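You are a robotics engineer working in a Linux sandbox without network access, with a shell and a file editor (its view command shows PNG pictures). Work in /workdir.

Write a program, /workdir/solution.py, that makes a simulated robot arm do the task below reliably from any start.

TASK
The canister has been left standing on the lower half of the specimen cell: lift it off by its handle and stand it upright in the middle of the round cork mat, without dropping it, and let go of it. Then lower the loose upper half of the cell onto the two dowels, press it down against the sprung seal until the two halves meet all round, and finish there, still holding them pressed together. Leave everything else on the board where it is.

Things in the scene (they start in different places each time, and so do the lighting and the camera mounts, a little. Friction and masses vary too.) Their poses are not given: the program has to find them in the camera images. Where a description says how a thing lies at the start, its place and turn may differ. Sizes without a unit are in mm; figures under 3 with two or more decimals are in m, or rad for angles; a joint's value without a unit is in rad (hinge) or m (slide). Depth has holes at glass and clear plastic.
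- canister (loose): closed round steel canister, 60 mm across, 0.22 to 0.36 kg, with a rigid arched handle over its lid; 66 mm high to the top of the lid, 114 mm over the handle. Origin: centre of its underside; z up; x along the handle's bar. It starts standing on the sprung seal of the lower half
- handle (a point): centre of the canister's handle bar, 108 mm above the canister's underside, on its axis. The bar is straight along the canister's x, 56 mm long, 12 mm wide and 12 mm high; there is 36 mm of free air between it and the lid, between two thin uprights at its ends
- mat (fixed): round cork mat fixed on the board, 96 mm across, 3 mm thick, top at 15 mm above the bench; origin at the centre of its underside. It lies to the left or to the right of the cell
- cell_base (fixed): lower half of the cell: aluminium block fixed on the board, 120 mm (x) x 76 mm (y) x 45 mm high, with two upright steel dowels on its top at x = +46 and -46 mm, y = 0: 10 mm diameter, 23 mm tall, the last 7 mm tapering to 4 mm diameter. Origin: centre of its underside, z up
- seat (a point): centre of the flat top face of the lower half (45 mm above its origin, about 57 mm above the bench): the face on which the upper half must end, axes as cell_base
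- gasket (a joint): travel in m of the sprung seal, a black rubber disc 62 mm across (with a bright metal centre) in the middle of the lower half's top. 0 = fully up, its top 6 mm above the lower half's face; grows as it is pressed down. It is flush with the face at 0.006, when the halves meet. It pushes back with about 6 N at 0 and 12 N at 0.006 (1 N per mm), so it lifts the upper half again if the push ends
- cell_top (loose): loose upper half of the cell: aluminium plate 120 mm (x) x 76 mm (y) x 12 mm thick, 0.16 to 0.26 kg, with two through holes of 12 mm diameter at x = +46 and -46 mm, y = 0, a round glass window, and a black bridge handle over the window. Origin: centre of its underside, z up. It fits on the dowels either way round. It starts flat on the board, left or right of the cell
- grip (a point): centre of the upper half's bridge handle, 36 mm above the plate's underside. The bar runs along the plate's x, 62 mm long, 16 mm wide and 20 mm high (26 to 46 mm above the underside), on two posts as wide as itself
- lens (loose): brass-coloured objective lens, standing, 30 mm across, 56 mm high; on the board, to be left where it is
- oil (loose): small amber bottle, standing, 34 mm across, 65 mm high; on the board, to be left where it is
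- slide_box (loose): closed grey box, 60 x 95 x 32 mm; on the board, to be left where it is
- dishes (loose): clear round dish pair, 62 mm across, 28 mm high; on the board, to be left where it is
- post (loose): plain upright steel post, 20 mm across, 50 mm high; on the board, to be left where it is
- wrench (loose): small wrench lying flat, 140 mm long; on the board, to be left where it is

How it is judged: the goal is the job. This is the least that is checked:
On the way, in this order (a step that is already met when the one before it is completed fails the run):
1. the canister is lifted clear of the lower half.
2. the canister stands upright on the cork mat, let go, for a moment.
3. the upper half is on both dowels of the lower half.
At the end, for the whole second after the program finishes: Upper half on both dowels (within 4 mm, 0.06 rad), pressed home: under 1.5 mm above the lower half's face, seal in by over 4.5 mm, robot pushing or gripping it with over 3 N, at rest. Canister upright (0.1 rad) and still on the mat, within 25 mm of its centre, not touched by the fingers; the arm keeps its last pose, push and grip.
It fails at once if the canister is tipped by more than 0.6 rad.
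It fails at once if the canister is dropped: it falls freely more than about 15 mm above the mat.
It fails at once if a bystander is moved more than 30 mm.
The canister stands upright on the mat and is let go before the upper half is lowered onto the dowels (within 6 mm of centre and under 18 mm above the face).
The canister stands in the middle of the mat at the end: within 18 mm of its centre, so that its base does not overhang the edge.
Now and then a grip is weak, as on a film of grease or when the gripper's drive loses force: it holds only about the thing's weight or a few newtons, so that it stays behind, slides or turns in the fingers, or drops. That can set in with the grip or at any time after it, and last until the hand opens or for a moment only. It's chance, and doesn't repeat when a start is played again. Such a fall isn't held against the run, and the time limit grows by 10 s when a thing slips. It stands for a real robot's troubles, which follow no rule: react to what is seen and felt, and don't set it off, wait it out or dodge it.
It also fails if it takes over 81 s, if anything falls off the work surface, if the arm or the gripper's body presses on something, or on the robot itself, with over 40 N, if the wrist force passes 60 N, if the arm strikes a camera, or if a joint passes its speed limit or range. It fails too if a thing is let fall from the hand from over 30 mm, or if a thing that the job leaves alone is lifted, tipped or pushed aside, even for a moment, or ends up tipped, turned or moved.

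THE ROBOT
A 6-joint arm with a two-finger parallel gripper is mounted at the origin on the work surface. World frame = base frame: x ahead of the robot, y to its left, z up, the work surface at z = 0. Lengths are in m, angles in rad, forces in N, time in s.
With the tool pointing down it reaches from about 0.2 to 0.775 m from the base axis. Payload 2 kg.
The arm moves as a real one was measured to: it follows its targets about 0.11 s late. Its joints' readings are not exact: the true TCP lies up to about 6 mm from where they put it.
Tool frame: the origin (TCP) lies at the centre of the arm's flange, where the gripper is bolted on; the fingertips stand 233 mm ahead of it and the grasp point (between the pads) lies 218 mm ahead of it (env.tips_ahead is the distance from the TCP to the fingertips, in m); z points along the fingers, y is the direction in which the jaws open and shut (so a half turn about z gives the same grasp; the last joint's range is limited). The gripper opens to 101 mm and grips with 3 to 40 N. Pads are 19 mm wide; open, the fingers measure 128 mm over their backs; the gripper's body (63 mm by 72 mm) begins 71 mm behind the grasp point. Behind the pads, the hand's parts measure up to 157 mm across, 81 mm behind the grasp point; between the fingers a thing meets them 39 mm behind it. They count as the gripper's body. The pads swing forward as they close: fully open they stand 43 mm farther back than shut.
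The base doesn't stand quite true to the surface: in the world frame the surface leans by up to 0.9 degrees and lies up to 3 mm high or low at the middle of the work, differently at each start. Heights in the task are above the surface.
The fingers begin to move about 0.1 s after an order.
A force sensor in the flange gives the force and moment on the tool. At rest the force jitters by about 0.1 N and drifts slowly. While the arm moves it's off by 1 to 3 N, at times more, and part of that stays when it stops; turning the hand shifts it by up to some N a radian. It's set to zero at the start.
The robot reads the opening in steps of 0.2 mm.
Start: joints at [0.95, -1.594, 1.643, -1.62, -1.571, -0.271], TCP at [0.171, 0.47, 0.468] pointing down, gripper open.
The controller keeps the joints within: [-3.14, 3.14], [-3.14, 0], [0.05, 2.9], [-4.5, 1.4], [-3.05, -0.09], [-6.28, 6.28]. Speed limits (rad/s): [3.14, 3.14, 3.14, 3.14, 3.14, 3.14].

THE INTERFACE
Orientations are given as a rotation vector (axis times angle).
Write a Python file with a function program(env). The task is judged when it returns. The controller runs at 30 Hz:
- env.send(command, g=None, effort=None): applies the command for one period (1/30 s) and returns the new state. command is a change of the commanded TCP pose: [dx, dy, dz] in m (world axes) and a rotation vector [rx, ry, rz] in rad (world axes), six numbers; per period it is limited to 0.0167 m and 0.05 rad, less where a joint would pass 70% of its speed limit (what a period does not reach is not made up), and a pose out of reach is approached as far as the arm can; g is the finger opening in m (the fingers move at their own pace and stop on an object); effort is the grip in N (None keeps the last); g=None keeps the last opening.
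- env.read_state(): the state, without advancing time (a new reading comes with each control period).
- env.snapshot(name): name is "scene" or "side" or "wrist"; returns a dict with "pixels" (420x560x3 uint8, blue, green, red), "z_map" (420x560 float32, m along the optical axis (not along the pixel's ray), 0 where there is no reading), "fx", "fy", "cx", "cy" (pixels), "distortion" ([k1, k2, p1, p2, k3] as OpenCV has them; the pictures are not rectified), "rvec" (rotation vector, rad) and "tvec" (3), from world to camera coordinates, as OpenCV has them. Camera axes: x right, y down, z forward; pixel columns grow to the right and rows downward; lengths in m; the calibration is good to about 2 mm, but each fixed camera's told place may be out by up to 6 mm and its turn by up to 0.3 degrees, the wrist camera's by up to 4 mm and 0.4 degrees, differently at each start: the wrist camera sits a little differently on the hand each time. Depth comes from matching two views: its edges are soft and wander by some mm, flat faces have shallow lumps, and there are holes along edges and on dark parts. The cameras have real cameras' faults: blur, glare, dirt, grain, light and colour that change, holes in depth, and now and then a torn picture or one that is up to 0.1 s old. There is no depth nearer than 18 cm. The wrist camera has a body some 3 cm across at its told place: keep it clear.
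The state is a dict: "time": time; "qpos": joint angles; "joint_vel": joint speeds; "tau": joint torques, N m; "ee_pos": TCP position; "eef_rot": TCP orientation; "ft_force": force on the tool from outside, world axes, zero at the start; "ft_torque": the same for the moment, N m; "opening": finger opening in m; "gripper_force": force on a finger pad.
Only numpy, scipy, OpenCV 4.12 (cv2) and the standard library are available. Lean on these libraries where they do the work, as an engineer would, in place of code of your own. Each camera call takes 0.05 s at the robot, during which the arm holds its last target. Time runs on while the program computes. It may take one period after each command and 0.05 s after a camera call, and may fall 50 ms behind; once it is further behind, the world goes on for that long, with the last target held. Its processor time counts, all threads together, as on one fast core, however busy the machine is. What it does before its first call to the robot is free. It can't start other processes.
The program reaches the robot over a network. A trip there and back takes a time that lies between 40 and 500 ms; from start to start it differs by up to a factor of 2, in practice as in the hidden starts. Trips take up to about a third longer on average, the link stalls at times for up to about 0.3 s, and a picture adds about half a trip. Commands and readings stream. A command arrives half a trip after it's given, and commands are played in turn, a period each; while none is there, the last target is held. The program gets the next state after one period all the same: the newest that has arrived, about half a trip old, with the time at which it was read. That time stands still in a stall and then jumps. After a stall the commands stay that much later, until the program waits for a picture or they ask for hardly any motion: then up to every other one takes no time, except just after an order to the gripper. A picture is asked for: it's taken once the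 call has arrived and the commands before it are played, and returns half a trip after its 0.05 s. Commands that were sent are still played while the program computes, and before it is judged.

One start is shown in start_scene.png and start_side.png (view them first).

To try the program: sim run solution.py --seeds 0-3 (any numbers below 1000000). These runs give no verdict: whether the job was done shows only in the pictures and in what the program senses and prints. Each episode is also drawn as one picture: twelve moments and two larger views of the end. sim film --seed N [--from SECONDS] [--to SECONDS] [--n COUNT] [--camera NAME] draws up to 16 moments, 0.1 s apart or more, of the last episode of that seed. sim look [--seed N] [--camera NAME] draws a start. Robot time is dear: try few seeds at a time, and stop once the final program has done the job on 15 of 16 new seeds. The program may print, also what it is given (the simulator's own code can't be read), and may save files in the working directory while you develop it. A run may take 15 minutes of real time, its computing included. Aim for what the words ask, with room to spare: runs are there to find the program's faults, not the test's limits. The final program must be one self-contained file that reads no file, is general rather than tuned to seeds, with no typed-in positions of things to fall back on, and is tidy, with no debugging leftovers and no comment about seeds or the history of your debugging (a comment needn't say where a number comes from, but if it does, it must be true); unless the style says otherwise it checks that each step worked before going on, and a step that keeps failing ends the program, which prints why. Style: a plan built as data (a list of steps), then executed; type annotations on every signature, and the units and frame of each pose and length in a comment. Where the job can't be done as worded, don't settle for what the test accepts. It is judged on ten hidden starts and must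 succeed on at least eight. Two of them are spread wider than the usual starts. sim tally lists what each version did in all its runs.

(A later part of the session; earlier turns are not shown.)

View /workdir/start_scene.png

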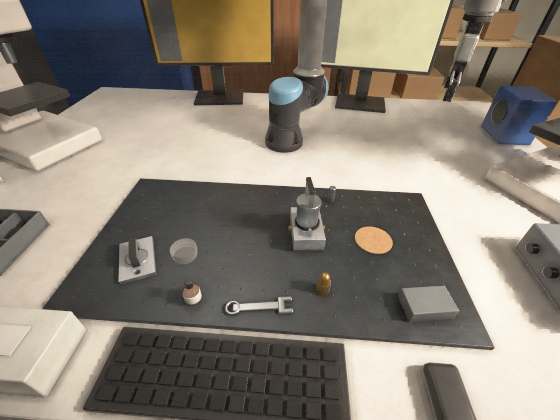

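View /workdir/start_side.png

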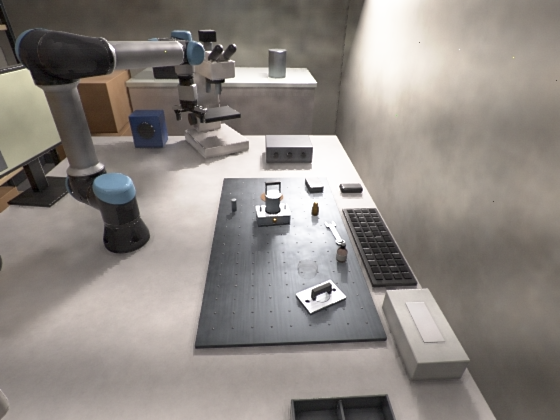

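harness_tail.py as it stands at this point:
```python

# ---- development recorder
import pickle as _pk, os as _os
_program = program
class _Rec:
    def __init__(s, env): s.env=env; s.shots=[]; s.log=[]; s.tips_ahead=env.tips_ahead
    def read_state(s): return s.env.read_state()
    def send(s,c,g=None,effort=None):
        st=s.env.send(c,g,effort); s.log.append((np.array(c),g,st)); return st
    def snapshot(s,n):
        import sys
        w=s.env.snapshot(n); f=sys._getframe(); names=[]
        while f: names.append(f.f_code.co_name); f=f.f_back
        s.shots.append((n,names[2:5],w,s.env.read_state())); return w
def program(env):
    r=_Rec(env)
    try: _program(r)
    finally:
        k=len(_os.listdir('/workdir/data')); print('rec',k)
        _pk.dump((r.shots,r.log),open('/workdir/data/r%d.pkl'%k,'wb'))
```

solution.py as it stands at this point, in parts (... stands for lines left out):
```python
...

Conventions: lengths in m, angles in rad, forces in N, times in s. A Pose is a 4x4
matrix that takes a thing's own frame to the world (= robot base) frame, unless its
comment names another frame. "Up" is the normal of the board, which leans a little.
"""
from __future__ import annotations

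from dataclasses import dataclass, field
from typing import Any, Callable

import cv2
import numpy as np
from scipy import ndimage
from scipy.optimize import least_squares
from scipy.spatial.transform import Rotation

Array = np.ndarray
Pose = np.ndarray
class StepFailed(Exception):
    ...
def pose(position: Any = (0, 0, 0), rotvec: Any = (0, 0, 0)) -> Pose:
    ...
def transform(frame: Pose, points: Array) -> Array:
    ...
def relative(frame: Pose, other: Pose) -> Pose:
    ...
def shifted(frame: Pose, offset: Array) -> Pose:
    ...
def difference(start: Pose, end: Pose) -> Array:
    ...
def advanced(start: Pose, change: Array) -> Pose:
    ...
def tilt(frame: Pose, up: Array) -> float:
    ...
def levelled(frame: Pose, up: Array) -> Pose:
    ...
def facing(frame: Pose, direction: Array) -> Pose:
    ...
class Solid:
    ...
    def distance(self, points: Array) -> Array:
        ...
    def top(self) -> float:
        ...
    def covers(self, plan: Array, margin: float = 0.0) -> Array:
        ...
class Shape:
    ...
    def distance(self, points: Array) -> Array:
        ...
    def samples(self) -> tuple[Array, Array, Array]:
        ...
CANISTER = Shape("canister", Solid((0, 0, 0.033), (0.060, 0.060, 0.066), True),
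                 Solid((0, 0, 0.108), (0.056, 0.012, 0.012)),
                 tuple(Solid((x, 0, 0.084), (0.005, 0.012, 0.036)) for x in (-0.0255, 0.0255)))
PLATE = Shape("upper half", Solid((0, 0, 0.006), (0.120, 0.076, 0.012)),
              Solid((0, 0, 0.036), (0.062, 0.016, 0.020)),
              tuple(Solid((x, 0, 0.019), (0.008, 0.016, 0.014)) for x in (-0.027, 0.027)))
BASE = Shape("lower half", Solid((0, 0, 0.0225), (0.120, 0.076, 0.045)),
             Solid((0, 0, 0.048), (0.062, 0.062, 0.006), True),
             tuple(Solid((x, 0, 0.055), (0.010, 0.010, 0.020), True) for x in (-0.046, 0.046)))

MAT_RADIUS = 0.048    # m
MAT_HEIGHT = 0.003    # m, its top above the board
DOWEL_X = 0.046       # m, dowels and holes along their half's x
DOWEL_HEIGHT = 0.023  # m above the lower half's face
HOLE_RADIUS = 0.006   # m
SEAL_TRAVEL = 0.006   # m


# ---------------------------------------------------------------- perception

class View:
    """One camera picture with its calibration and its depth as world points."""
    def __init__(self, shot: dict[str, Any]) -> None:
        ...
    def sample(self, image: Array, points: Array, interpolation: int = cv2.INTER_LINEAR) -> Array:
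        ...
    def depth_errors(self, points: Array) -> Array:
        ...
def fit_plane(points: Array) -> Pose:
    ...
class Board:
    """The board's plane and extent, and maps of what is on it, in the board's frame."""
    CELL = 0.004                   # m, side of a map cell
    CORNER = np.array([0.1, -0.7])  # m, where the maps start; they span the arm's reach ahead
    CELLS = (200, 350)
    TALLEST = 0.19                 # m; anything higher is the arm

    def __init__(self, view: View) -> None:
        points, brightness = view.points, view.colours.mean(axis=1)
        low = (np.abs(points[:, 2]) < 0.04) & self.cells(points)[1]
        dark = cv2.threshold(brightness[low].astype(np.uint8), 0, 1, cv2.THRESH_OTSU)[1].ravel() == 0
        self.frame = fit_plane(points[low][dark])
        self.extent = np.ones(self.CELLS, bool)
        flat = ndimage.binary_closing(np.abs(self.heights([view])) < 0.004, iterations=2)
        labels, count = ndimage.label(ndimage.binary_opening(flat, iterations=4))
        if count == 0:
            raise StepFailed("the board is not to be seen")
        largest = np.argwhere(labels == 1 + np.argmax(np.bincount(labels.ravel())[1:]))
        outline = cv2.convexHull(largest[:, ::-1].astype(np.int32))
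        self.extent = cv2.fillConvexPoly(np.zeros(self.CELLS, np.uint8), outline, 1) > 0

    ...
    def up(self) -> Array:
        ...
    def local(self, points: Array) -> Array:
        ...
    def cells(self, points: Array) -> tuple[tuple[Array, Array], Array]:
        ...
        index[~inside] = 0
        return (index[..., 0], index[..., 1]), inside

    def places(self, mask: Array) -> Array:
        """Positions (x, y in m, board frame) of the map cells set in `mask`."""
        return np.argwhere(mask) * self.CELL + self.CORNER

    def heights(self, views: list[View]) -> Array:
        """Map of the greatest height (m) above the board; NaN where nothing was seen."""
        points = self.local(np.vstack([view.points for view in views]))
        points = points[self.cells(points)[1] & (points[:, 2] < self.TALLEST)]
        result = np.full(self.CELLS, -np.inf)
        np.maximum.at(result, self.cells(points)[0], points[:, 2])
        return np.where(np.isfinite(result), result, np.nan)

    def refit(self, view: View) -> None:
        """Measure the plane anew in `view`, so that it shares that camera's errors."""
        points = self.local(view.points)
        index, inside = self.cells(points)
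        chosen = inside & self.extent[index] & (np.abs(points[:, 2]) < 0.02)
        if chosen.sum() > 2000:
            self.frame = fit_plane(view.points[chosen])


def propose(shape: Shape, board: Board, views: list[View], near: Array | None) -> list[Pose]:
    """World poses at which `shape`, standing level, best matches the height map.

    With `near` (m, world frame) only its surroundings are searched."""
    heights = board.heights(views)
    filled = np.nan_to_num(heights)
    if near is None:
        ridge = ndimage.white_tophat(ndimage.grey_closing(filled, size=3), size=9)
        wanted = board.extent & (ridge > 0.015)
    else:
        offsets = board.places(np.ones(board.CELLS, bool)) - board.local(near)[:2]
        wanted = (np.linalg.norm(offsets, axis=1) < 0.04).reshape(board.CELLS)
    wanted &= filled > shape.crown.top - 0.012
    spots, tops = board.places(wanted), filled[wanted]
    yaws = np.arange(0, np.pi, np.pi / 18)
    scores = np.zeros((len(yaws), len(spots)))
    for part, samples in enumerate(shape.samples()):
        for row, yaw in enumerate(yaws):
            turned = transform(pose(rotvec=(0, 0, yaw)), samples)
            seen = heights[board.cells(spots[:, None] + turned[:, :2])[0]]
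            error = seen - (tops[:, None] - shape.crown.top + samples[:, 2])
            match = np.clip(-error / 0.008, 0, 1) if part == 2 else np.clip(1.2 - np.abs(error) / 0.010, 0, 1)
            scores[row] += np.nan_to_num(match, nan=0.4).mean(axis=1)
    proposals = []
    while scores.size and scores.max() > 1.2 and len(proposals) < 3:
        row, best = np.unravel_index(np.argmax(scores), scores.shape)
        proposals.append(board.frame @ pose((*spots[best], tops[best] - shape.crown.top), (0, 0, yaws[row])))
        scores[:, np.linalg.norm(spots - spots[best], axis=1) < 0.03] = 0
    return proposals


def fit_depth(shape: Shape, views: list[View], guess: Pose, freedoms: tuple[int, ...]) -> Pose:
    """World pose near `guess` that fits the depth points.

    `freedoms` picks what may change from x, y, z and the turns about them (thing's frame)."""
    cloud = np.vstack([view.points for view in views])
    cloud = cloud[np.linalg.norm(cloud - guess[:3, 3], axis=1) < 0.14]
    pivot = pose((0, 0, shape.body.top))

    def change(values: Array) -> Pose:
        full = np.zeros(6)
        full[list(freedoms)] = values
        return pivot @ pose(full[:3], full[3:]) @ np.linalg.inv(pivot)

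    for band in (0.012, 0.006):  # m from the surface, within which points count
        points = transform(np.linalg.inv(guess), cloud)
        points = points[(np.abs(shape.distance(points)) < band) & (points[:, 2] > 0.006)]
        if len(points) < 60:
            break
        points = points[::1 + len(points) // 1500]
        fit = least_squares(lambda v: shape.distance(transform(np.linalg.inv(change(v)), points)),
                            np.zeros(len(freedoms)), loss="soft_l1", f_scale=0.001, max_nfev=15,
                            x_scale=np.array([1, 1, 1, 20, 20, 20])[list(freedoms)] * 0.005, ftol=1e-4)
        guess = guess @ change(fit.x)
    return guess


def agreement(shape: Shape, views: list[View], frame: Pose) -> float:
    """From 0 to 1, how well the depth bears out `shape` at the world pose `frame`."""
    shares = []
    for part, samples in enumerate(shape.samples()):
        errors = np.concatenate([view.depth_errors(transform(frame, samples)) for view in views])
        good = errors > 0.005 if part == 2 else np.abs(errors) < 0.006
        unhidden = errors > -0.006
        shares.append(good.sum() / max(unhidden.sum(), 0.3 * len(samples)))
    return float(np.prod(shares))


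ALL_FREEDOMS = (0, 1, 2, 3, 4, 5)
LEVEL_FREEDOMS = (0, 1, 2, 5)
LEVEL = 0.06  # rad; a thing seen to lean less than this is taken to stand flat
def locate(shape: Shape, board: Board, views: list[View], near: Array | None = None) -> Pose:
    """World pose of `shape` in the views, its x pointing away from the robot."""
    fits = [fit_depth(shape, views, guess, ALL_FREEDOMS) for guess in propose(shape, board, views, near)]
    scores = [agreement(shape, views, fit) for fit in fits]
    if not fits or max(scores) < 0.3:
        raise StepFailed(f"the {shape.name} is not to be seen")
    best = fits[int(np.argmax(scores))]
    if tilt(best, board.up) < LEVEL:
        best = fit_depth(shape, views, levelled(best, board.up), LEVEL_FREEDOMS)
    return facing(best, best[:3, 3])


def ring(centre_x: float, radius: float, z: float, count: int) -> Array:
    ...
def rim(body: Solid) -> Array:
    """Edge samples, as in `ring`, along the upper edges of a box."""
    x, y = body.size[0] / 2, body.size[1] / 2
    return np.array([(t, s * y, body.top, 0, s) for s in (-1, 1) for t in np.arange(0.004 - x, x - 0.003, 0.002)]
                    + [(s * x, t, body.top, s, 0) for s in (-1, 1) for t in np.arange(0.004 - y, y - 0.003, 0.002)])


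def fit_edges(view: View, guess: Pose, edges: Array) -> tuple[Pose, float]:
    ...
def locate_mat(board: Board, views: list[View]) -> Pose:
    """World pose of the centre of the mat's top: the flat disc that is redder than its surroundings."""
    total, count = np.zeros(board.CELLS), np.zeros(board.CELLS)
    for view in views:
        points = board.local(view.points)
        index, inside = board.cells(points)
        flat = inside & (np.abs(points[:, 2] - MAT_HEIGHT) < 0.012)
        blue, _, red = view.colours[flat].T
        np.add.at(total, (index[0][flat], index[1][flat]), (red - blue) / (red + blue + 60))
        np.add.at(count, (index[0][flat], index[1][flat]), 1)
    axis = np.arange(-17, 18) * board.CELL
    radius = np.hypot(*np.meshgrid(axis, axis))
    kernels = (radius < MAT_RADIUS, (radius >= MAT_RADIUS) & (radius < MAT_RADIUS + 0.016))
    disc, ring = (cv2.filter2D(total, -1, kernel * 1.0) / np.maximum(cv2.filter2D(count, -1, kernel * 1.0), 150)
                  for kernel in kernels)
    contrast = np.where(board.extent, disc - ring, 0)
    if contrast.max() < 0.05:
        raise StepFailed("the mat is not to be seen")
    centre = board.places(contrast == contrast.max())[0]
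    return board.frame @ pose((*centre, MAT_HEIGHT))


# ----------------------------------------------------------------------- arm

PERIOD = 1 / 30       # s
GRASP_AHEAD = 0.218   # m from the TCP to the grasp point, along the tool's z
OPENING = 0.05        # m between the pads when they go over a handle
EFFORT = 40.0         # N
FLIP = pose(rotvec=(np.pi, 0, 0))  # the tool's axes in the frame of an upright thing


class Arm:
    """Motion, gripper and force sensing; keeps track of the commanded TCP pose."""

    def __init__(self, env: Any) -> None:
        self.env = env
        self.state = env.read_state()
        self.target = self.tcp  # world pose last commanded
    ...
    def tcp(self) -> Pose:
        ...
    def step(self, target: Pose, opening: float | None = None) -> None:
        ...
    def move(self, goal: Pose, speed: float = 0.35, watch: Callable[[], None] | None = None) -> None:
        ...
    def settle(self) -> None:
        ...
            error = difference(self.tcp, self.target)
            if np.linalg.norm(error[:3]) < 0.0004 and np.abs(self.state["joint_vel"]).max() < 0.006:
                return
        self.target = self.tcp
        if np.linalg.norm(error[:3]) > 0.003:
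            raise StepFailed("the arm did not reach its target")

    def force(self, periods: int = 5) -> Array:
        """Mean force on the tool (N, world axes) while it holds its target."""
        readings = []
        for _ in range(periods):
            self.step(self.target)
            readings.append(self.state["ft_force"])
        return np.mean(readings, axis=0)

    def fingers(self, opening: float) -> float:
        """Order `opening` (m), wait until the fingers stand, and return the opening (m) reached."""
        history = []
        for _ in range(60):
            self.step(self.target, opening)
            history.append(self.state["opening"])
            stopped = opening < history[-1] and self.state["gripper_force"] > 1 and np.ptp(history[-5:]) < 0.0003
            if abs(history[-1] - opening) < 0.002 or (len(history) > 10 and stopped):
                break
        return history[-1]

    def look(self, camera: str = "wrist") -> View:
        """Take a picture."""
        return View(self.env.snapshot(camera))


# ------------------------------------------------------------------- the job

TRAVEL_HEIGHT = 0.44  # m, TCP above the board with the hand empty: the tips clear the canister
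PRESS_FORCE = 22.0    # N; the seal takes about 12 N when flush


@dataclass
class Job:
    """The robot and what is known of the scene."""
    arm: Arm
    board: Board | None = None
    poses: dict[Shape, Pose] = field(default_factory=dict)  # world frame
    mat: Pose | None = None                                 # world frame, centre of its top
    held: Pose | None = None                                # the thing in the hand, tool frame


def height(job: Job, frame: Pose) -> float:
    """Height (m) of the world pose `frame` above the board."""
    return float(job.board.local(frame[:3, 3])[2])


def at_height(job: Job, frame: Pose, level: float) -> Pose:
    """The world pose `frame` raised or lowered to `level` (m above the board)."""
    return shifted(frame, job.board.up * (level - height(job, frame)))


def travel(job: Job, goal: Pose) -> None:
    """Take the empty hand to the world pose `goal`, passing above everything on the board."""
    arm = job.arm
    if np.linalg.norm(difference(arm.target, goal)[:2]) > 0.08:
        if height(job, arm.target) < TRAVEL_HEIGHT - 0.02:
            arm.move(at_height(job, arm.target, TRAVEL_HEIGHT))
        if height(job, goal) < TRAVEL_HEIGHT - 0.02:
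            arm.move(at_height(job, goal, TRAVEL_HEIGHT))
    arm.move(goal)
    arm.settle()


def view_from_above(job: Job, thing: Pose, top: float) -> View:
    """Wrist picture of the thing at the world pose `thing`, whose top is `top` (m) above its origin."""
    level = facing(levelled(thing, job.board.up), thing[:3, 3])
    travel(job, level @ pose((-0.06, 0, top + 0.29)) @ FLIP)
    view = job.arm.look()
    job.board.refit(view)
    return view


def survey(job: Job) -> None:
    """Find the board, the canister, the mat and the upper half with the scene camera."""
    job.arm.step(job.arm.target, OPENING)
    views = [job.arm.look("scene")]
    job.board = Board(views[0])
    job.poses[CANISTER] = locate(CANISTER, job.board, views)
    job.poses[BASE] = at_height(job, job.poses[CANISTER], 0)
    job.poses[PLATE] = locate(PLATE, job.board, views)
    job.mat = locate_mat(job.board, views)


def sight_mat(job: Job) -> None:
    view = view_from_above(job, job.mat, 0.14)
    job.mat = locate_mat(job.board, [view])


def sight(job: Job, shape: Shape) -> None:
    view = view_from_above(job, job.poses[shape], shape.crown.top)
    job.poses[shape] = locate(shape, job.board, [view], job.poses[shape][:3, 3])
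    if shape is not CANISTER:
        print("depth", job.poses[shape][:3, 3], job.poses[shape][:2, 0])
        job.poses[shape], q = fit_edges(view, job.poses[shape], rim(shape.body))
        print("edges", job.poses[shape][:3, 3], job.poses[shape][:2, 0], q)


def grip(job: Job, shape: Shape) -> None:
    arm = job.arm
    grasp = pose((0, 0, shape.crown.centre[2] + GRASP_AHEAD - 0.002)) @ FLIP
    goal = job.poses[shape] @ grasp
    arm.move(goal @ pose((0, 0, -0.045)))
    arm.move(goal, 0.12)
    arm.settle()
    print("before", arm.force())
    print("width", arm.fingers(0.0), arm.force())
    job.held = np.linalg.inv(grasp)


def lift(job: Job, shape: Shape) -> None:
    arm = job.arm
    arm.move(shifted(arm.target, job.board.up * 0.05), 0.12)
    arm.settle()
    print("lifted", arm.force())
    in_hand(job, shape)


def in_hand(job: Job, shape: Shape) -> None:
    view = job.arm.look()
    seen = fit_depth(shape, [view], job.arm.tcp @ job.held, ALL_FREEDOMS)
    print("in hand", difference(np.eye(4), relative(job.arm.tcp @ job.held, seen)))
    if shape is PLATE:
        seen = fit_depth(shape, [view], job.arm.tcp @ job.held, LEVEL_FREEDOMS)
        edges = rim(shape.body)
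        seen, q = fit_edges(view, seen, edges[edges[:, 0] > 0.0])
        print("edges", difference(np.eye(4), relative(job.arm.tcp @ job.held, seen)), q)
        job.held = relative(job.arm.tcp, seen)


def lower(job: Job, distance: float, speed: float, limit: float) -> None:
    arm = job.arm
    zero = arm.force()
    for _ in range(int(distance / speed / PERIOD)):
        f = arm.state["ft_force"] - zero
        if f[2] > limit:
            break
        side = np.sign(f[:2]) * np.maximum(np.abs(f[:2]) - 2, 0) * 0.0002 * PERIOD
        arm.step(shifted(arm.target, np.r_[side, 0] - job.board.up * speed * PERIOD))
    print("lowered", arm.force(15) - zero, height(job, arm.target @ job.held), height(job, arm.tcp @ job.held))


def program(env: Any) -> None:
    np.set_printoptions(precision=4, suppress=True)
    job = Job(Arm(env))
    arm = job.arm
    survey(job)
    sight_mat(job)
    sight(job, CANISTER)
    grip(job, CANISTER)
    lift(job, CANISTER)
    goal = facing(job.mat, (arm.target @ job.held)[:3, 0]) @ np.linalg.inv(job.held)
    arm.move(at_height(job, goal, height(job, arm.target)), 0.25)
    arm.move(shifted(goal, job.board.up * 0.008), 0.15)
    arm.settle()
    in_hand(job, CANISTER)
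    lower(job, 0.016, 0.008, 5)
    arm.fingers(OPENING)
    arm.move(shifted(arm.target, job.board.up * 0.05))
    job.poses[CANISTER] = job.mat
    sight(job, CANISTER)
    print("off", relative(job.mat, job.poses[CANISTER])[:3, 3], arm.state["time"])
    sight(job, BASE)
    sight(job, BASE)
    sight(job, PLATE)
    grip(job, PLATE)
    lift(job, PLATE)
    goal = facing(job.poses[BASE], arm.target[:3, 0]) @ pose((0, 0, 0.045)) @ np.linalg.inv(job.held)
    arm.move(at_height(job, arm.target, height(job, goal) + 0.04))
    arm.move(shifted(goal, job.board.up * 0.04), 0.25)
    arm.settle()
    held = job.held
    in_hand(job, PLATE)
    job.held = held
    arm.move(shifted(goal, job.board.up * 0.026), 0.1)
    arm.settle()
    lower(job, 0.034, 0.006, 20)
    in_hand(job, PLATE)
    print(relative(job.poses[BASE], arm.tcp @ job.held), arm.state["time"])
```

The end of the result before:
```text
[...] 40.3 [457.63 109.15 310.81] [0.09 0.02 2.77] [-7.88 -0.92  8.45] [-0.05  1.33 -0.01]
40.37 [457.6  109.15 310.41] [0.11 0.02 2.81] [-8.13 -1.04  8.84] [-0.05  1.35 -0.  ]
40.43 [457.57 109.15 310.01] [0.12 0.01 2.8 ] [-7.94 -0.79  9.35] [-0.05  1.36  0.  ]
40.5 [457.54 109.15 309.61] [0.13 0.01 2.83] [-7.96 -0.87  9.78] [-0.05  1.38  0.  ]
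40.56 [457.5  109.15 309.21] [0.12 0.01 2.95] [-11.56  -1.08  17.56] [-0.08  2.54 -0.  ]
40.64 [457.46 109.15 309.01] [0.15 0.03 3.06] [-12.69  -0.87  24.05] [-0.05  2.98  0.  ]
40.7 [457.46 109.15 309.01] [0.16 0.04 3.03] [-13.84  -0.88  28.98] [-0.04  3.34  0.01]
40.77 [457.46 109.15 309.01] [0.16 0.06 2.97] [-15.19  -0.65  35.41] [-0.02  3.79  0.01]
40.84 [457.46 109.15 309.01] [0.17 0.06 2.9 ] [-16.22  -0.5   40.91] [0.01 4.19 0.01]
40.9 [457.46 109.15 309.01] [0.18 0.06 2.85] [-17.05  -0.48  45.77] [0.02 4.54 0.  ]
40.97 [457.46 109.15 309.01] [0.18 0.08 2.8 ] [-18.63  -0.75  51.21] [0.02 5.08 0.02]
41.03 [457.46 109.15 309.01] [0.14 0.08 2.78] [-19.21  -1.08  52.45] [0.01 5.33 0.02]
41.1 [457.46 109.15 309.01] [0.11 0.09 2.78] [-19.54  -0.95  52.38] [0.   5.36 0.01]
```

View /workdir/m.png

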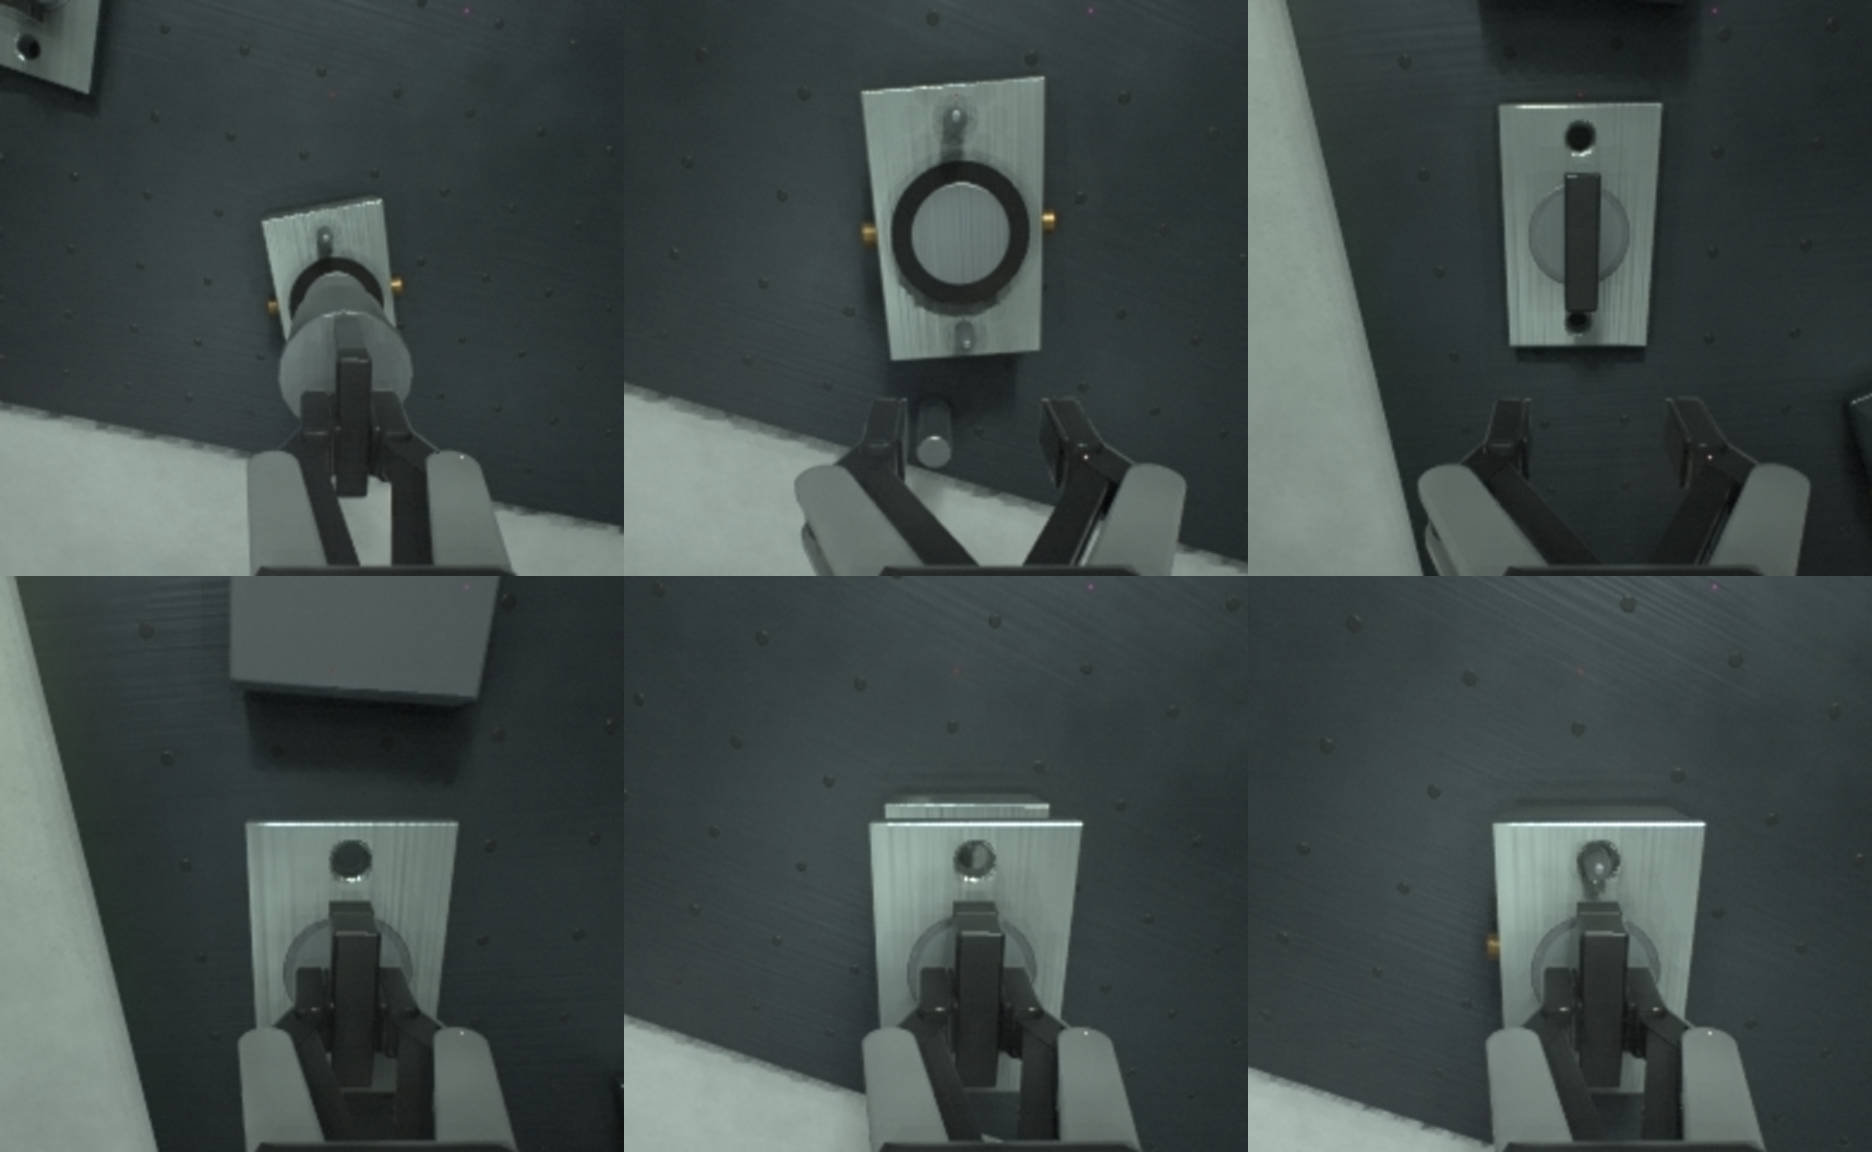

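```bash
cd /workdir; python3 - <<'E'
s=open('solution.py').read()
s=s[:s.index("\n\n# ------------------------------------------------------------------- the job")]
s=s.replace("from dataclasses import dataclass, field\n","from dataclasses import dataclass, field\nfrom functools import partial\n")
# edges: rectangle only
a=s.index("def ring("); b=s.index("def rim(")
s=s[:a]+s[b:]
s=s.replace('"""Edge samples, as in `ring`, along the upper edges of a box."""','"""Samples of a box\'s upper edges: rows of x, y, z (m, thing\'s frame) and the outward normal\'s x, y."""')
s=s.replace("HOLE_RADIUS = 0.006   # m\n","")
s=s.replace('''def agreement(shape: Shape, views: list[View], frame: Pose) -> float:
    """From 0 to 1, how well the depth bears out `shape` at the world pose `frame`."""''','''def agreement(shape: Shape, views: list[View], frame: Pose) -> Array:
    """From 0 to 1, how well the depth bears out each set of samples of `shape` at the world pose `frame`."""''')
s=s.replace("return float(np.prod(shares))","return np.array(shares)")
s=s.replace("scores = [agreement(shape, views, fit) for fit in fits]","scores = [agreement(shape, views, fit).prod() for fit in fits]")
s=s.replace('''"""World pose of `shape` in the views, its x pointing away from the robot."""''','''"""World pose of `shape`, searched for all over the board or only `near` a point (m, world frame)."""''')
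s=s.replace("    return facing(best, best[:3, 3])\n","    return best\n")
s=s.replace("centre = board.places(contrast == contrast.max())[0]","centre = board.places(contrast > 0.85 * contrast.max()).mean(axis=0)")
# single view everywhere
s=s.replace("views: list[View]","view: View").replace("self.heights([view])","self.heights(view)")
s=s.replace("np.vstack([view.points for view in views])","view.points").replace("board.heights(views)","board.heights(view)")
s=s.replace("np.concatenate([view.depth_errors(transform(frame, samples)) for view in views])","view.depth_errors(transform(frame, samples))")
s=s.replace("shape, views,","shape, view,").replace("board, views, near","board, view, near")
s=s.replace('''    cloud = view.points
    cloud = cloud[np.linalg.norm(cloud - guess[:3, 3], axis=1) < 0.14]''','''    cloud = view.points[np.linalg.norm(view.points - guess[:3, 3], axis=1) < 0.14]''')
a=s.index("    for view in views:\n        points = board.local"); b=s.index("    axis = np.arange(-17, 18)")
s=s[:a]+'''    points = board.local(view.points)
    flat = board.cells(points)[1] & (np.abs(points[:, 2] - MAT_HEIGHT) < 0.012)
    index = board.cells(points[flat])[0]
    blue, _, red = view.colours[flat].T
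    np.add.at(total, index, (red - blue) / (red + blue + 60))
    np.add.at(count, index, 1)
'''+s[b:]
a=s.index("    def force(self, periods"); b=s.index("    def fingers(")
s=s[:a]+'''    def wrench(self) -> Array:
        """Force (N) and moment (N m, about the TCP) on the tool as last read, world axes."""
        return np.r_[self.state["ft_force"], self.state["ft_torque"]]

    def mean_wrench(self) -> Array:
        """`wrench`, averaged over a few periods at rest."""
        readings = []
        for _ in range(5):
            self.step(self.target)
            readings.append(self.wrench())
        return np.mean(readings, axis=0)

    def push(self, held: Pose, up: Array, tare: Array, travel: float, force: float, hold: bool = False) -> bool:
        """Lower the held thing (pose in the tool frame) by at most `travel` (m), giving way sideways.

        Returns whether it met `force` (N over the wrench `tare`, along `up`). With `hold` it goes
        on until that force is steady and the thing lies flat. The target never runs far ahead of
        the arm's reported position, which bounds the force however late the readings are."""
        lead = 0.0007 + force / 40000  # m
        floor = self.target[:3, 3] @ up - travel
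        calm, met_at = 0, np.inf
        for _ in range(int((6 + travel / 0.003) / PERIOD)):
            read_at, load = self.state["time"], self.wrench() - tare
            thing = self.target @ held
            pressing = load[:3] @ up
            sideways = deadband(load[:3] - pressing * up, 1.5)
            moment = deadband(load[3:] + np.cross(self.target[:3, 3] - thing[:3, 3], load[:3]), (0.3, 0.3, 0.08))
            if pressing > force - 2:
                met_at = min(met_at, read_at)
            settled = np.linalg.norm(moment) < 0.1 or read_at > met_at + 2.5
            calm = calm + 1 if abs(pressing - force) < 2 and settled else 0
            if calm >= 8 if hold else pressing > force:
                return True
            if self.target[:3, 3] @ up < floor:
                return False
            down = SOFTNESS * (force - pressing) * PERIOD
            if not hold or pressing < 0.6 * force:
                slack = lead - (self.state["ee_pos"] - self.target[:3, 3]) @ up
                down = max(down, min(slack, 0.012 * PERIOD))
            change = np.r_[2 * SOFTNESS * sideways * PERIOD - down * up, TURN_SOFTNESS * moment * PERIOD]
            self.step(advanced(thing, change) @ np.linalg.inv(held))
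            while self.state["time"] == read_at:
                self.step(self.target)
        return False

'''+s[b:]
s=s.replace('''FLIP = pose(''','''SOFTNESS = 7e-5       # m/s per N with which the hand gives way in contact
TURN_SOFTNESS = 0.02  # rad/s per N m, likewise
FLIP = pose(''')
s=s.replace('''class Arm:''','''def deadband(values: Array, width: Any) -> Array:
    """`values` moved towards zero by `width`, in their own unit."""
    return np.sign(values) * np.maximum(np.abs(values) - width, 0)


class Arm:''')
s+='''

# ------------------------------------------------------------------- the job

TRAVEL_HEIGHT = 0.44  # m, TCP above the board with the hand empty: the tips clear the canister
CARRY_HEIGHT = 0.105  # m, underside of a carried thing above the board: clears dowels and bystanders
PRESS_FORCE = 24.0    # N; the seal takes about 12 N when flush
MAT_TOLERANCE = 0.010  # m between the canister's axis and the mat's centre


@dataclass
class Job:
    """The robot and what is known of the scene."""
    arm: Arm
    board: Board | None = None
    poses: dict[Shape, Pose] = field(default_factory=dict)  # world frame, where each last stood
    mat: Pose | None = None      # world frame, centre of its top
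    holding: Shape | None = None
    held: Pose | None = None     # tool frame, the thing in the hand
    tare: Array | None = None    # N and N m, world axes: the wrench with the upper half hanging free
    camera_bias: float = 0.0     # m along the tool's y: where the wrist camera sees the middle of the jaws

    def height(self, frame: Pose) -> float:
        """Height (m) of the world pose `frame` above the board."""
        return float(self.board.local(frame[:3, 3])[2])

    def at_height(self, frame: Pose, level: float) -> Pose:
        """The world pose `frame` raised or lowered to `level` (m above the board)."""
        return shifted(frame, self.board.up * (level - self.height(frame)))

    def tool_for(self, thing: Pose, gap: float = 0.0) -> Pose:
        """World pose of the TCP that puts the held thing `gap` (m) above the world pose `thing`."""
        return shifted(thing, self.board.up * gap) @ np.linalg.inv(self.held)

    @property
    def seat(self) -> Pose:
        """World pose of the lower half's face."""
        return self.poses[BASE] @ pose((0, 0, BASE.body.top))


def travel(job: Job, goal: Pose) -> None:
    """Take the empty hand to the world pose `goal`, passing above everything on the board."""
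    arm = job.arm
    if np.linalg.norm(difference(arm.target, goal)[:2]) > 0.03:
        if job.height(arm.target) < TRAVEL_HEIGHT - 0.02:
            arm.move(job.at_height(arm.target, TRAVEL_HEIGHT))
        if job.height(goal) < TRAVEL_HEIGHT - 0.02:
            arm.move(job.at_height(goal, TRAVEL_HEIGHT))
    arm.move(goal)
    arm.settle()


def view_from_above(job: Job, thing: Pose, top: float) -> View:
    """Wrist picture of a thing at the world pose `thing`, from well above its `top` (m over that pose)."""
    travel(job, levelled(thing, job.board.up) @ pose((-0.06, 0, top + 0.29)) @ FLIP)
    view = job.arm.look()
    job.board.refit(view)
    return view


def search(job: Job, locator: Callable[[View], Pose]) -> Pose:
    """World pose, x away from the robot, from the scene camera or else from a wrist view of the board."""
    view = job.arm.look("scene")
    job.board.refit(view)
    try:
        found = locator(view)
    except StepFailed:
        middle = job.board.places(job.board.extent).mean(axis=0)
        found = locator(view_from_above(job, job.board.frame @ pose((*middle, 0)), 0.25))
    return facing(found, found[:3, 3])


def find_board(job: Job) -> None:
    """Measure the board with the scene camera."""
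    job.arm.step(job.arm.target, OPENING)
    job.board = Board(job.arm.look("scene"))


def find_mat(job: Job) -> None:
    """Find the mat and measure it from above."""
    rough = search(job, partial(locate_mat, job.board))
    job.mat = locate_mat(job.board, view_from_above(job, rough, TRAVEL_HEIGHT - 0.29))
    if np.linalg.norm(difference(rough, job.mat)[:2]) > 0.06:
        raise StepFailed("the cameras disagree on where the mat is")


def find(job: Job, shape: Shape) -> None:
    """Find a thing roughly. The lower half is looked for where the canister first stood."""
    near = job.poses[BASE][:3, 3] if shape is BASE else None
    job.poses[shape] = search(job, partial(locate, shape, job.board, near=near))
    if shape is CANISTER:
        job.poses.setdefault(BASE, job.poses[CANISTER])


def measure(job: Job, shape: Shape) -> None:
    """Measure a thing with the wrist camera, the hand turned as it will be for the work.

    The camera's mounting error is then the same as for the thing in the hand, and cancels."""
    for _ in range(3):
        expected = job.poses[shape]
        view = view_from_above(job, expected, shape.crown.top)
        found = facing(locate(shape, job.board, view, expected[:3, 3]), expected[:3, 0])
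        job.poses[shape] = found
        change = difference(expected, found)
        if np.linalg.norm(change[:2]) > 0.025 or abs(change[5]) > (0.1 if shape is BASE else 0.5):
            continue
        if shape is not BASE:
            return
        job.poses[shape], share = fit_edges(view, found, rim(shape.body))
        if share > 0.6 and np.linalg.norm(difference(found, job.poses[shape])[:3]) < 0.002:
            return
    raise StepFailed(f"the pictures of the {shape.name} do not agree")


def grasp_pose(shape: Shape) -> Pose:
    """Pose of the TCP in the thing's frame with the pads on the middle of its handle."""
    return pose((0, 0, shape.crown.centre[2] + GRASP_AHEAD - 0.002)) @ FLIP


def close_on(job: Job, shape: Shape) -> None:
    """Close the fingers and check that they hold the handle firmly."""
    opening = job.arm.fingers(0.0)
    if abs(opening - shape.crown.size[1]) > 0.004 or job.arm.state["gripper_force"] < EFFORT / 2:
        raise StepFailed(f"no firm grip on the {shape.name} ({opening * 1000:.1f} mm, "
                         f"{job.arm.state['gripper_force']:.0f} N)")
    job.holding = shape


def grip(job: Job, shape: Shape) -> None:
    """Come down over a thing's handle and close on it."""
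    arm = job.arm
    if tilt(job.poses[shape], job.board.up) > 0.7:
        raise StepFailed(f"the {shape.name} has fallen over")
    job.held = pose((0, job.camera_bias, 0)) @ np.linalg.inv(grasp_pose(shape))
    goal = job.tool_for(job.poses[shape])
    arm.move(goal @ pose((0, 0, -0.04)))
    tare = arm.wrench()

    def unobstructed() -> None:
        if (arm.wrench() - tare)[2] > 10:
            arm.move(goal @ pose((0, 0, -0.04)))
            raise StepFailed(f"the fingers met something on the way to the {shape.name}")

    arm.move(goal, 0.08, unobstructed)
    arm.settle()
    close_on(job, shape)


def check_held(job: Job) -> None:
    """Fail if the fingers have closed on nothing."""
    shape = job.holding
    if job.arm.state["opening"] < shape.crown.size[1] / 2:
        job.holding = None
        raise StepFailed(f"the {shape.name} slipped out of the fingers")


def measure_held(job: Job) -> bool:
    """Measure the thing in the hand with the wrist camera; return whether it has stayed put."""
    shape, view, tcp = job.holding, job.arm.look(), job.arm.tcp
    job.arm.step(job.arm.target)
    check_held(job)
    expected, handle = tcp @ job.held, pose(shape.crown.centre)
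    slips = [(slide, turn) for turn in (0, -0.3, 0.3, -0.6, 0.6) for slide in (0, -0.014)]  # m, rad
    for slide, turn in slips:
        guess = expected @ handle @ pose((0, 0, slide), (0, turn, 0)) @ np.linalg.inv(handle)
        seen = fit_depth(shape, view, guess, ALL_FREEDOMS)
        if agreement(shape, view, seen)[1] > 0.7:
            break
    else:
        raise StepFailed(f"the {shape.name} is not to be seen in the hand")
    turned = tilt(seen, expected[:3, 2]) > (0.035 if shape is PLATE else 0.12)
    if not turned:
        seen = fit_depth(shape, view, expected @ pose(relative(expected, seen)[:3, 3]),
                         (0, 1, 2))
    if shape is PLATE:
        edges = rim(shape.body)
        refined, share = fit_edges(view, seen, edges[edges[:, 0] > 0])  # the hand hides the rest
        if share > 0.6:
            seen = refined
    job.held = relative(tcp, seen)
    return not turned and abs(relative(expected, seen)[2, 3]) < 0.003


def lift(job: Job) -> None:
    """Lift the gripped thing straight up and check that it came along without slipping."""
    arm = job.arm
    rise = max(CARRY_HEIGHT - job.height(arm.target @ job.held), 0.04)
    arm.move(shifted(arm.target, job.board.up * rise), 0.15, partial(check_held, job))
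    arm.settle()
    if not measure_held(job) or arm.state["gripper_force"] < EFFORT / 2:
        raise StepFailed(f"the grip on the {job.holding.name} is slipping")
    job.camera_bias = float(transform(job.held, np.array(job.holding.crown.centre))[1])


def carry(job: Job, place: Pose, gap: float) -> None:
    """Carry the held thing to `gap` (m) above the world pose `place`."""
    arm, watch = job.arm, partial(check_held, job)
    start, level = arm.target @ job.held, CARRY_HEIGHT
    route = np.linspace(start[:2, 3], place[:2, 3], 30)
    if job.holding is PLATE and np.linalg.norm(route - job.poses[CANISTER][:2, 3], axis=1).min() < 0.12:
        level = job.height(job.poses[CANISTER]) + CANISTER.crown.top + 0.03
    if job.height(start) < level - 0.005:
        arm.move(job.tool_for(job.at_height(start, level)), 0.15, watch)
    arm.move(job.tool_for(job.at_height(place, level)), 0.3, watch)
    arm.move(job.tool_for(place, gap), 0.2, watch)
    arm.settle()


def let_go(job: Job) -> None:
    """Open the fingers and draw them back along the tool's axis until they are clear."""
    job.holding = None
    if job.arm.fingers(OPENING) < OPENING - 0.005:
        raise StepFailed("the fingers do not open")
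    job.arm.move(job.arm.target @ pose((0, 0, -0.045)), 0.2)


def put_down(job: Job, place: Pose) -> None:
    """Carry the held thing to the world pose `place`, lower it until it is borne, and let go."""
    arm = job.arm
    carry(job, place, 0.025)
    gap = 0.003 if measure_held(job) else 0.008
    arm.move(job.tool_for(place, gap), 0.06, partial(check_held, job))
    arm.settle()
    arm.push(job.held, job.board.up, arm.mean_wrench(), gap + 0.008, 4.0)
    let_go(job)


def stand_canister(job: Job) -> None:
    """Stand the canister on the mat, its handle turned as it is."""
    heading = job.poses[CANISTER][:3, 0]
    job.mat = levelled(pose(job.mat[:3, 3], (0, 0, np.arctan2(heading[1], heading[0]))), job.board.up)
    put_down(job, job.mat)
    job.poses[CANISTER] = job.mat


def check_canister(job: Job) -> None:
    """Check from above that the canister stands upright in the middle of the mat."""
    measure(job, CANISTER)
    offset = relative(job.mat, job.poses[CANISTER])[:3, 3]
    if np.linalg.norm(offset) > MAT_TOLERANCE or tilt(job.poses[CANISTER], job.board.up) > 0.1:
        raise StepFailed(f"the canister is not upright on the mat's centre ({np.linalg.norm(offset) * 1000:.0f} mm off)")


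def gap_to_seat(job: Job) -> float:
    """Height (m) of the held upper half above the lower half's face."""
    return float(relative(job.seat, job.arm.tcp @ job.held)[2, 3])


def thread(job: Job) -> None:
    """Line the upper half up over the dowels and lower it until they are through its holes."""
    arm = job.arm
    carry(job, job.seat, DOWEL_HEIGHT + 0.03)
    measure_held(job)
    arm.move(job.tool_for(job.seat, DOWEL_HEIGHT + 0.001), 0.08, partial(check_held, job))
    arm.settle()
    job.tare = arm.mean_wrench()
    blocked = arm.push(job.held, job.board.up, job.tare, DOWEL_HEIGHT - SEAL_TRAVEL, 16.0)
    check_held(job)
    if blocked and gap_to_seat(job) > SEAL_TRAVEL + 0.003:
        raise StepFailed("the upper half does not go onto the dowels")


def regrip_on_dowels(job: Job) -> None:
    """Let the upper half rest on the seal and take its handle anew."""
    arm = job.arm
    arm.fingers(0.03)
    job.held = pose((0, job.camera_bias, 0)) @ np.linalg.inv(grasp_pose(PLATE))
    arm.move(job.tool_for(job.seat, SEAL_TRAVEL), 0.05)
    arm.settle()
    close_on(job, PLATE)


def press(job: Job) -> None:
    """Press the upper half home, and check by force and by sight that it is there."""
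    arm = job.arm
    for attempt in range(3):
        if attempt:
            print("the upper half is not held home; gripping it anew")
            regrip_on_dowels(job)
        if not arm.push(job.held, job.board.up, job.tare, gap_to_seat(job) + 0.005, PRESS_FORCE, hold=True):
            continue
        measure_held(job)
        offset = relative(job.seat, arm.tcp @ job.held)[:3, 3]
        force = (arm.mean_wrench() - job.tare)[:3] @ job.board.up
        if np.linalg.norm(offset[:2]) < 0.003 and offset[2] < 0.0012 and force > PRESS_FORCE - 5:
            print(f"pressed home with {force:.0f} N, gap seen {offset[2] * 1000:.1f} mm")
            return
    raise StepFailed("the halves do not meet")


def free_hand(job: Job) -> None:
    """After a failed step: put back whatever is still held, open the hand and raise it."""
    if job.holding:
        try:
            put_down(job, job.poses[job.holding])
        except StepFailed as failure:
            print(f"putting it back: {failure}")
            if job.holding:
                job.arm.push(job.held, job.board.up, job.arm.mean_wrench(), 0.035, 4.0)
    if job.arm.state["opening"] < OPENING - 0.005:
        let_go(job)
    if job.board and job.height(job.arm.target) < TRAVEL_HEIGHT:
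        job.arm.move(job.at_height(job.arm.target, TRAVEL_HEIGHT))


# ------------------------------------------------------------------ the plan

@dataclass(frozen=True)
class Step:
    """One step of the plan. `run` raises StepFailed if its check does not pass."""
    name: str
    run: Callable[[Job], None]
    fallback: str  # name of the step to go on from after a failure


PLAN = [
    Step("find the board", find_board, "find the board"),
    Step("find the mat", find_mat, "find the board"),
    Step("find the canister", partial(find, shape=CANISTER), "find the canister"),
    Step("measure the canister", partial(measure, shape=CANISTER), "find the canister"),
    Step("grip the canister", partial(grip, shape=CANISTER), "measure the canister"),
    Step("lift the canister", lift, "measure the canister"),
    Step("stand the canister on the mat", stand_canister, "find the canister"),
    Step("check the canister", check_canister, "find the canister"),
    Step("find the lower half", partial(find, shape=BASE), "find the lower half"),
    Step("measure the lower half", partial(measure, shape=BASE), "find the lower half"),
    Step("find the upper half", partial(find, shape=PLATE), "find the upper half"),
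    Step("measure the upper half", partial(measure, shape=PLATE), "find the upper half"),
    Step("grip the upper half", partial(grip, shape=PLATE), "measure the upper half"),
    Step("lift the upper half", lift, "measure the upper half"),
    Step("lower it onto the dowels", thread, "find the upper half"),
    Step("press it home", press, "find the upper half"),
]
MAX_FAILURES = 3  # of any one step


def program(env: Any) -> None:
    """Execute the plan; a step that keeps failing ends the program."""
    job = Job(Arm(env))
    names = [step.name for step in PLAN]
    failures = dict.fromkeys(names, 0)
    index = 0
    while index < len(PLAN):
        step = PLAN[index]
        try:
            step.run(job)
            index += 1
        except StepFailed as failure:
            print(f"{job.arm.state['time']:.1f} s, {step.name}: {failure}")
            failures[step.name] += 1
            try:
                free_hand(job)
            except StepFailed as obstacle:
                print(f"stopped, the hand cannot be freed: {obstacle}")
                return
            if failures[step.name] >= MAX_FAILURES:
                print(f"stopped, '{step.name}' keeps failing: {failure}")
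                return
            index = names.index(step.fallback)
    print(f"done after {job.arm.state['time']:.1f} s")
'''
open('solution.py','w').write(s)
E
cat > harness_tail.py <<'E'

# ---- development recorder
import pickle as _pk, os as _os, time as _t
np.set_printoptions(precision=4,suppress=True,linewidth=150)
_program = program
_mh=measure_held
def measure_held(job):
    h=job.held; r=_mh(job); print('  held',job.holding.name[:3],r,(difference(np.eye(4),relative(h,job.held))*1000).round(1),round(job.arm.state['gripper_force'])); return r
_push=Arm.push
def _p(self,held,up,tare,travel,force,hold=False):
    n=len(self.env.log); t=self.state['time']; a=self.target@held; r=_push(self,held,up,tare,travel,force,hold)
    F=np.array([np.r_[l[2]['ft_force'],l[2]['ft_torque']]-tare for l in self.env.log[n-1:]])
    print('  push',force,r,round(self.state['time']-t,1),'s moved',(difference(a,self.target@held)*1000).round(1),'peak',abs(F).max(0).round(1),'end',F[-1].round(1)); return r
Arm.push=_p
_cc=check_canister
class _Rec:
    def __init__(s, env): s.env=env; s.shots=[]; s.log=[]; s.tips_ahead=env.tips_ahead
    def read_state(s): return s.env.read_state()
    def send(s,c,g=None,effort=None):
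        st=s.env.send(c,g,effort); s.log.append((np.array(c),g,st)); return st
    def snapshot(s,n):
        import sys
        w=s.env.snapshot(n); f=sys._getframe(); names=[]
        while f: names.append(f.f_code.co_name); f=f.f_back
        s.shots.append((n,names[2:6],w,s.env.read_state())); return w
def program(env):
    r=_Rec(env)
    try: _program(r)
    finally:
        k=int(_t.time()*100)%10**7; print('rec',k)
        _pk.dump((r.shots,r.log),open('/workdir/data/r%d.pkl'%k,'wb'))
E
cat solution.py harness_tail.py > dev.py; sim run dev.py --seeds 3-6
```

```text
seed 3: ran (39.75 s, 2.6 s of it while the program computed)
  peaks (forces smoothed over 0.04 s; joint_speed as a share of its limit): {'wrist_N': 24.92, 'joint_speed': 0.41}
  printed:
      held can True [-0.8 -0.8 -0.2 -0.   0.   0. ] 36
      held can True [ 0.1 -0.1 -0.   0.  -0.  -0. ] 36
      push 4.0 True 0.8 s moved [ 0.1  0.  -4.4  0.   0.  -0. ] peak [0.6 0.7 4.  0.1 0.2 0. ] end [-0.6  0.7  4.   0.1  0.2 -0. ]
      held upp True [-0.2  0.7  0.1 -0.  -0.   3.2] 36
      held upp True [-0.1  0.  -0.  -0.   0.  -1.5] 36
      push 16.0 False 3.0 s moved [  0.2   0.1 -17.2   0.   -0.   -0. ] peak [0.7 0.5 0.7 0.  0.  0. ] end [-0.2  0.5  0.2  0.   0.   0. ]
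      push 24.0 True 4.3 s moved [-1.3  0.3 -8.3 -0.   2.5 -0. ] peak [10.7  3.1 25.2  0.9  3.2  0. ] end [-2.8  1.6 22.3  0.5  0.8  0. ]
      held upp True [ 0.  -0.1  0.   0.  -0.   1.3] 39
    pressed home with 22 N, gap seen 0.0 mm
    done after 38.4 s
    rec 2206302
seed 4: ran (45.88 s, 2.66 s of it while the program computed)
  peaks (forces smoothed over 0.04 s; joint_speed as a share of its limit): {'wrist_N': 24.31, 'joint_speed': 0.5}
  printed:
      held can True [-0.9 -0.6 -0.4 -0.  -0.  -0. ] 35
      held can True [ 0.2 -0.1 -0.1  0.  -0.  -0. ] 35
      push 4.0 True 1.2 s moved [-0.   0.  -5.1  0.   0.   0. ] peak [0.3 0.7 5.3 0.3 0.2 0. ] end [-0.2  0.7  5.3  0.3  0.2  0. ]
      held upp True [ 0.2  0.7 -0.3 -0.  -0.  -0.8] 37
      held upp True [-0.4 -0.1  0.   0.  -0.   0.3] 37
      push 16.0 False 3.8 s moved [ -0.2  -0.1 -17.1  -0.   -0.    0. ] peak [0.7 0.5 0.6 0.  0.  0. ] end [-0.2 -0.3  0.4  0.   0.  -0. ]
      push 24.0 True 4.6 s moved [-1.4  0.3 -8.6  0.   3.9  0. ] peak [ 8.5  3.8 24.4  1.2  2.8  0. ] end [-2.   2.1 22.4  0.7  0.8  0. ]
      held upp True [-0.1 -0.   0.1  0.  -0.  -0.1] 40
    pressed home with 22 N, gap seen -0.1 mm
    done after 44.5 s
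    rec 2207184
seed 5: ran (52.1 s, 3.12 s of it while the program computed)
  peaks (forces smoothed over 0.04 s; joint_speed as a share of its limit): {'wrist_N': 26.27, 'joint_speed': 0.5}
  printed:
      held can True [-0.7 -1.2 -0.3 -0.   0.   0. ] 35
      held can True [-0.2  0.1 -0.1  0.   0.   0. ] 35
      push 4.0 True 1.1 s moved [ 0.   0.1 -4.7 -0.  -0.  -0. ] peak [0.7 0.3 4.9 0.1 0.1 0. ] end [ 0.6 -0.1  4.9  0.  -0.  -0. ]
    31.0 s, lift the upper half: the upper half slipped out of the fingers
      held upp True [ 0.6  0.2 -0.1 -0.   0.  -4.9] 37
      held upp True [-0.1 -0.1  0.1  0.  -0.   0.5] 37
      push 16.0 False 3.3 s moved [  0.    0.2 -17.1   0.   -0.   -0. ] peak [0.4 0.8 0.6 0.  0.  0. ] end [ 0.2 -0.3  0.3  0.   0.   0. ]
      push 24.0 True 3.9 s moved [-1.3  0.1 -8.6  0.   2.8 -0. ] peak [10.1  1.  26.8  0.1  3.2  0.1] end [-2.7 -0.6 22.4 -0.   0.8  0. ]
      held upp True [-0.   0.   0.   0.  -0.  -0.7] 40
    pressed home with 22 N, gap seen -0.3 mm
    done after 50.7 s
    rec 2208193
seed 6: ran (47.63 s, 2.66 s of it while the program computed)
  peaks (forces smoothed over 0.04 s; joint_speed as a share of its limit): {'wrist_N': 21.55, 'joint_speed': 0.27}
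  printed:
      held can True [-0.9 -1.3 -0.3 -0.  -0.   0. ] 36
      held can True [ 0.1  0.  -0.1  0.  -0.  -0. ] 36
      push 4.0 True 1.6 s moved [-0.   0.  -4.9 -0.   0.   0. ] peak [0.4 0.6 4.4 0.1 0.2 0. ] end [-0.1  0.5  4.4  0.1  0.2 -0. ]
      held upp True [ 0.5  0.2 -0.2 -0.   0.   1.4] 35
      held upp True [-0.  -0.1 -0.1  0.   0.   0.7] 35
      push 16.0 False 3.3 s moved [ -0.2   0.1 -17.1  -0.    0.   -0. ] peak [0.7 0.9 0.7 0.  0.  0. ] end [-0.3  0.6 -0.1  0.   0.  -0. ]
      push 24.0 True 4.8 s moved [-1.4  0.5 -8.7 -0.   3.  -0. ] peak [ 7.   3.8 22.4  1.1  2.4  0. ] end [-2.   1.8 22.4  0.6  0.8  0. ]
      held upp True [ 0.   0.1  0.1 -0.  -0.  -0.3] 38
    pressed home with 22 N, gap seen -0.2 mm
    done after 46.2 s
    rec 2207494
seed 3 drawn, picture: /workdir/pics/film_8_3.png
seed 4 drawn, picture: /workdir/pics/film_8_4.png
seed 5 drawn, picture: /workdir/pics/film_8_5.png
seed 6 drawn, picture: /workdir/pics/film_8_6.png
4 run
```

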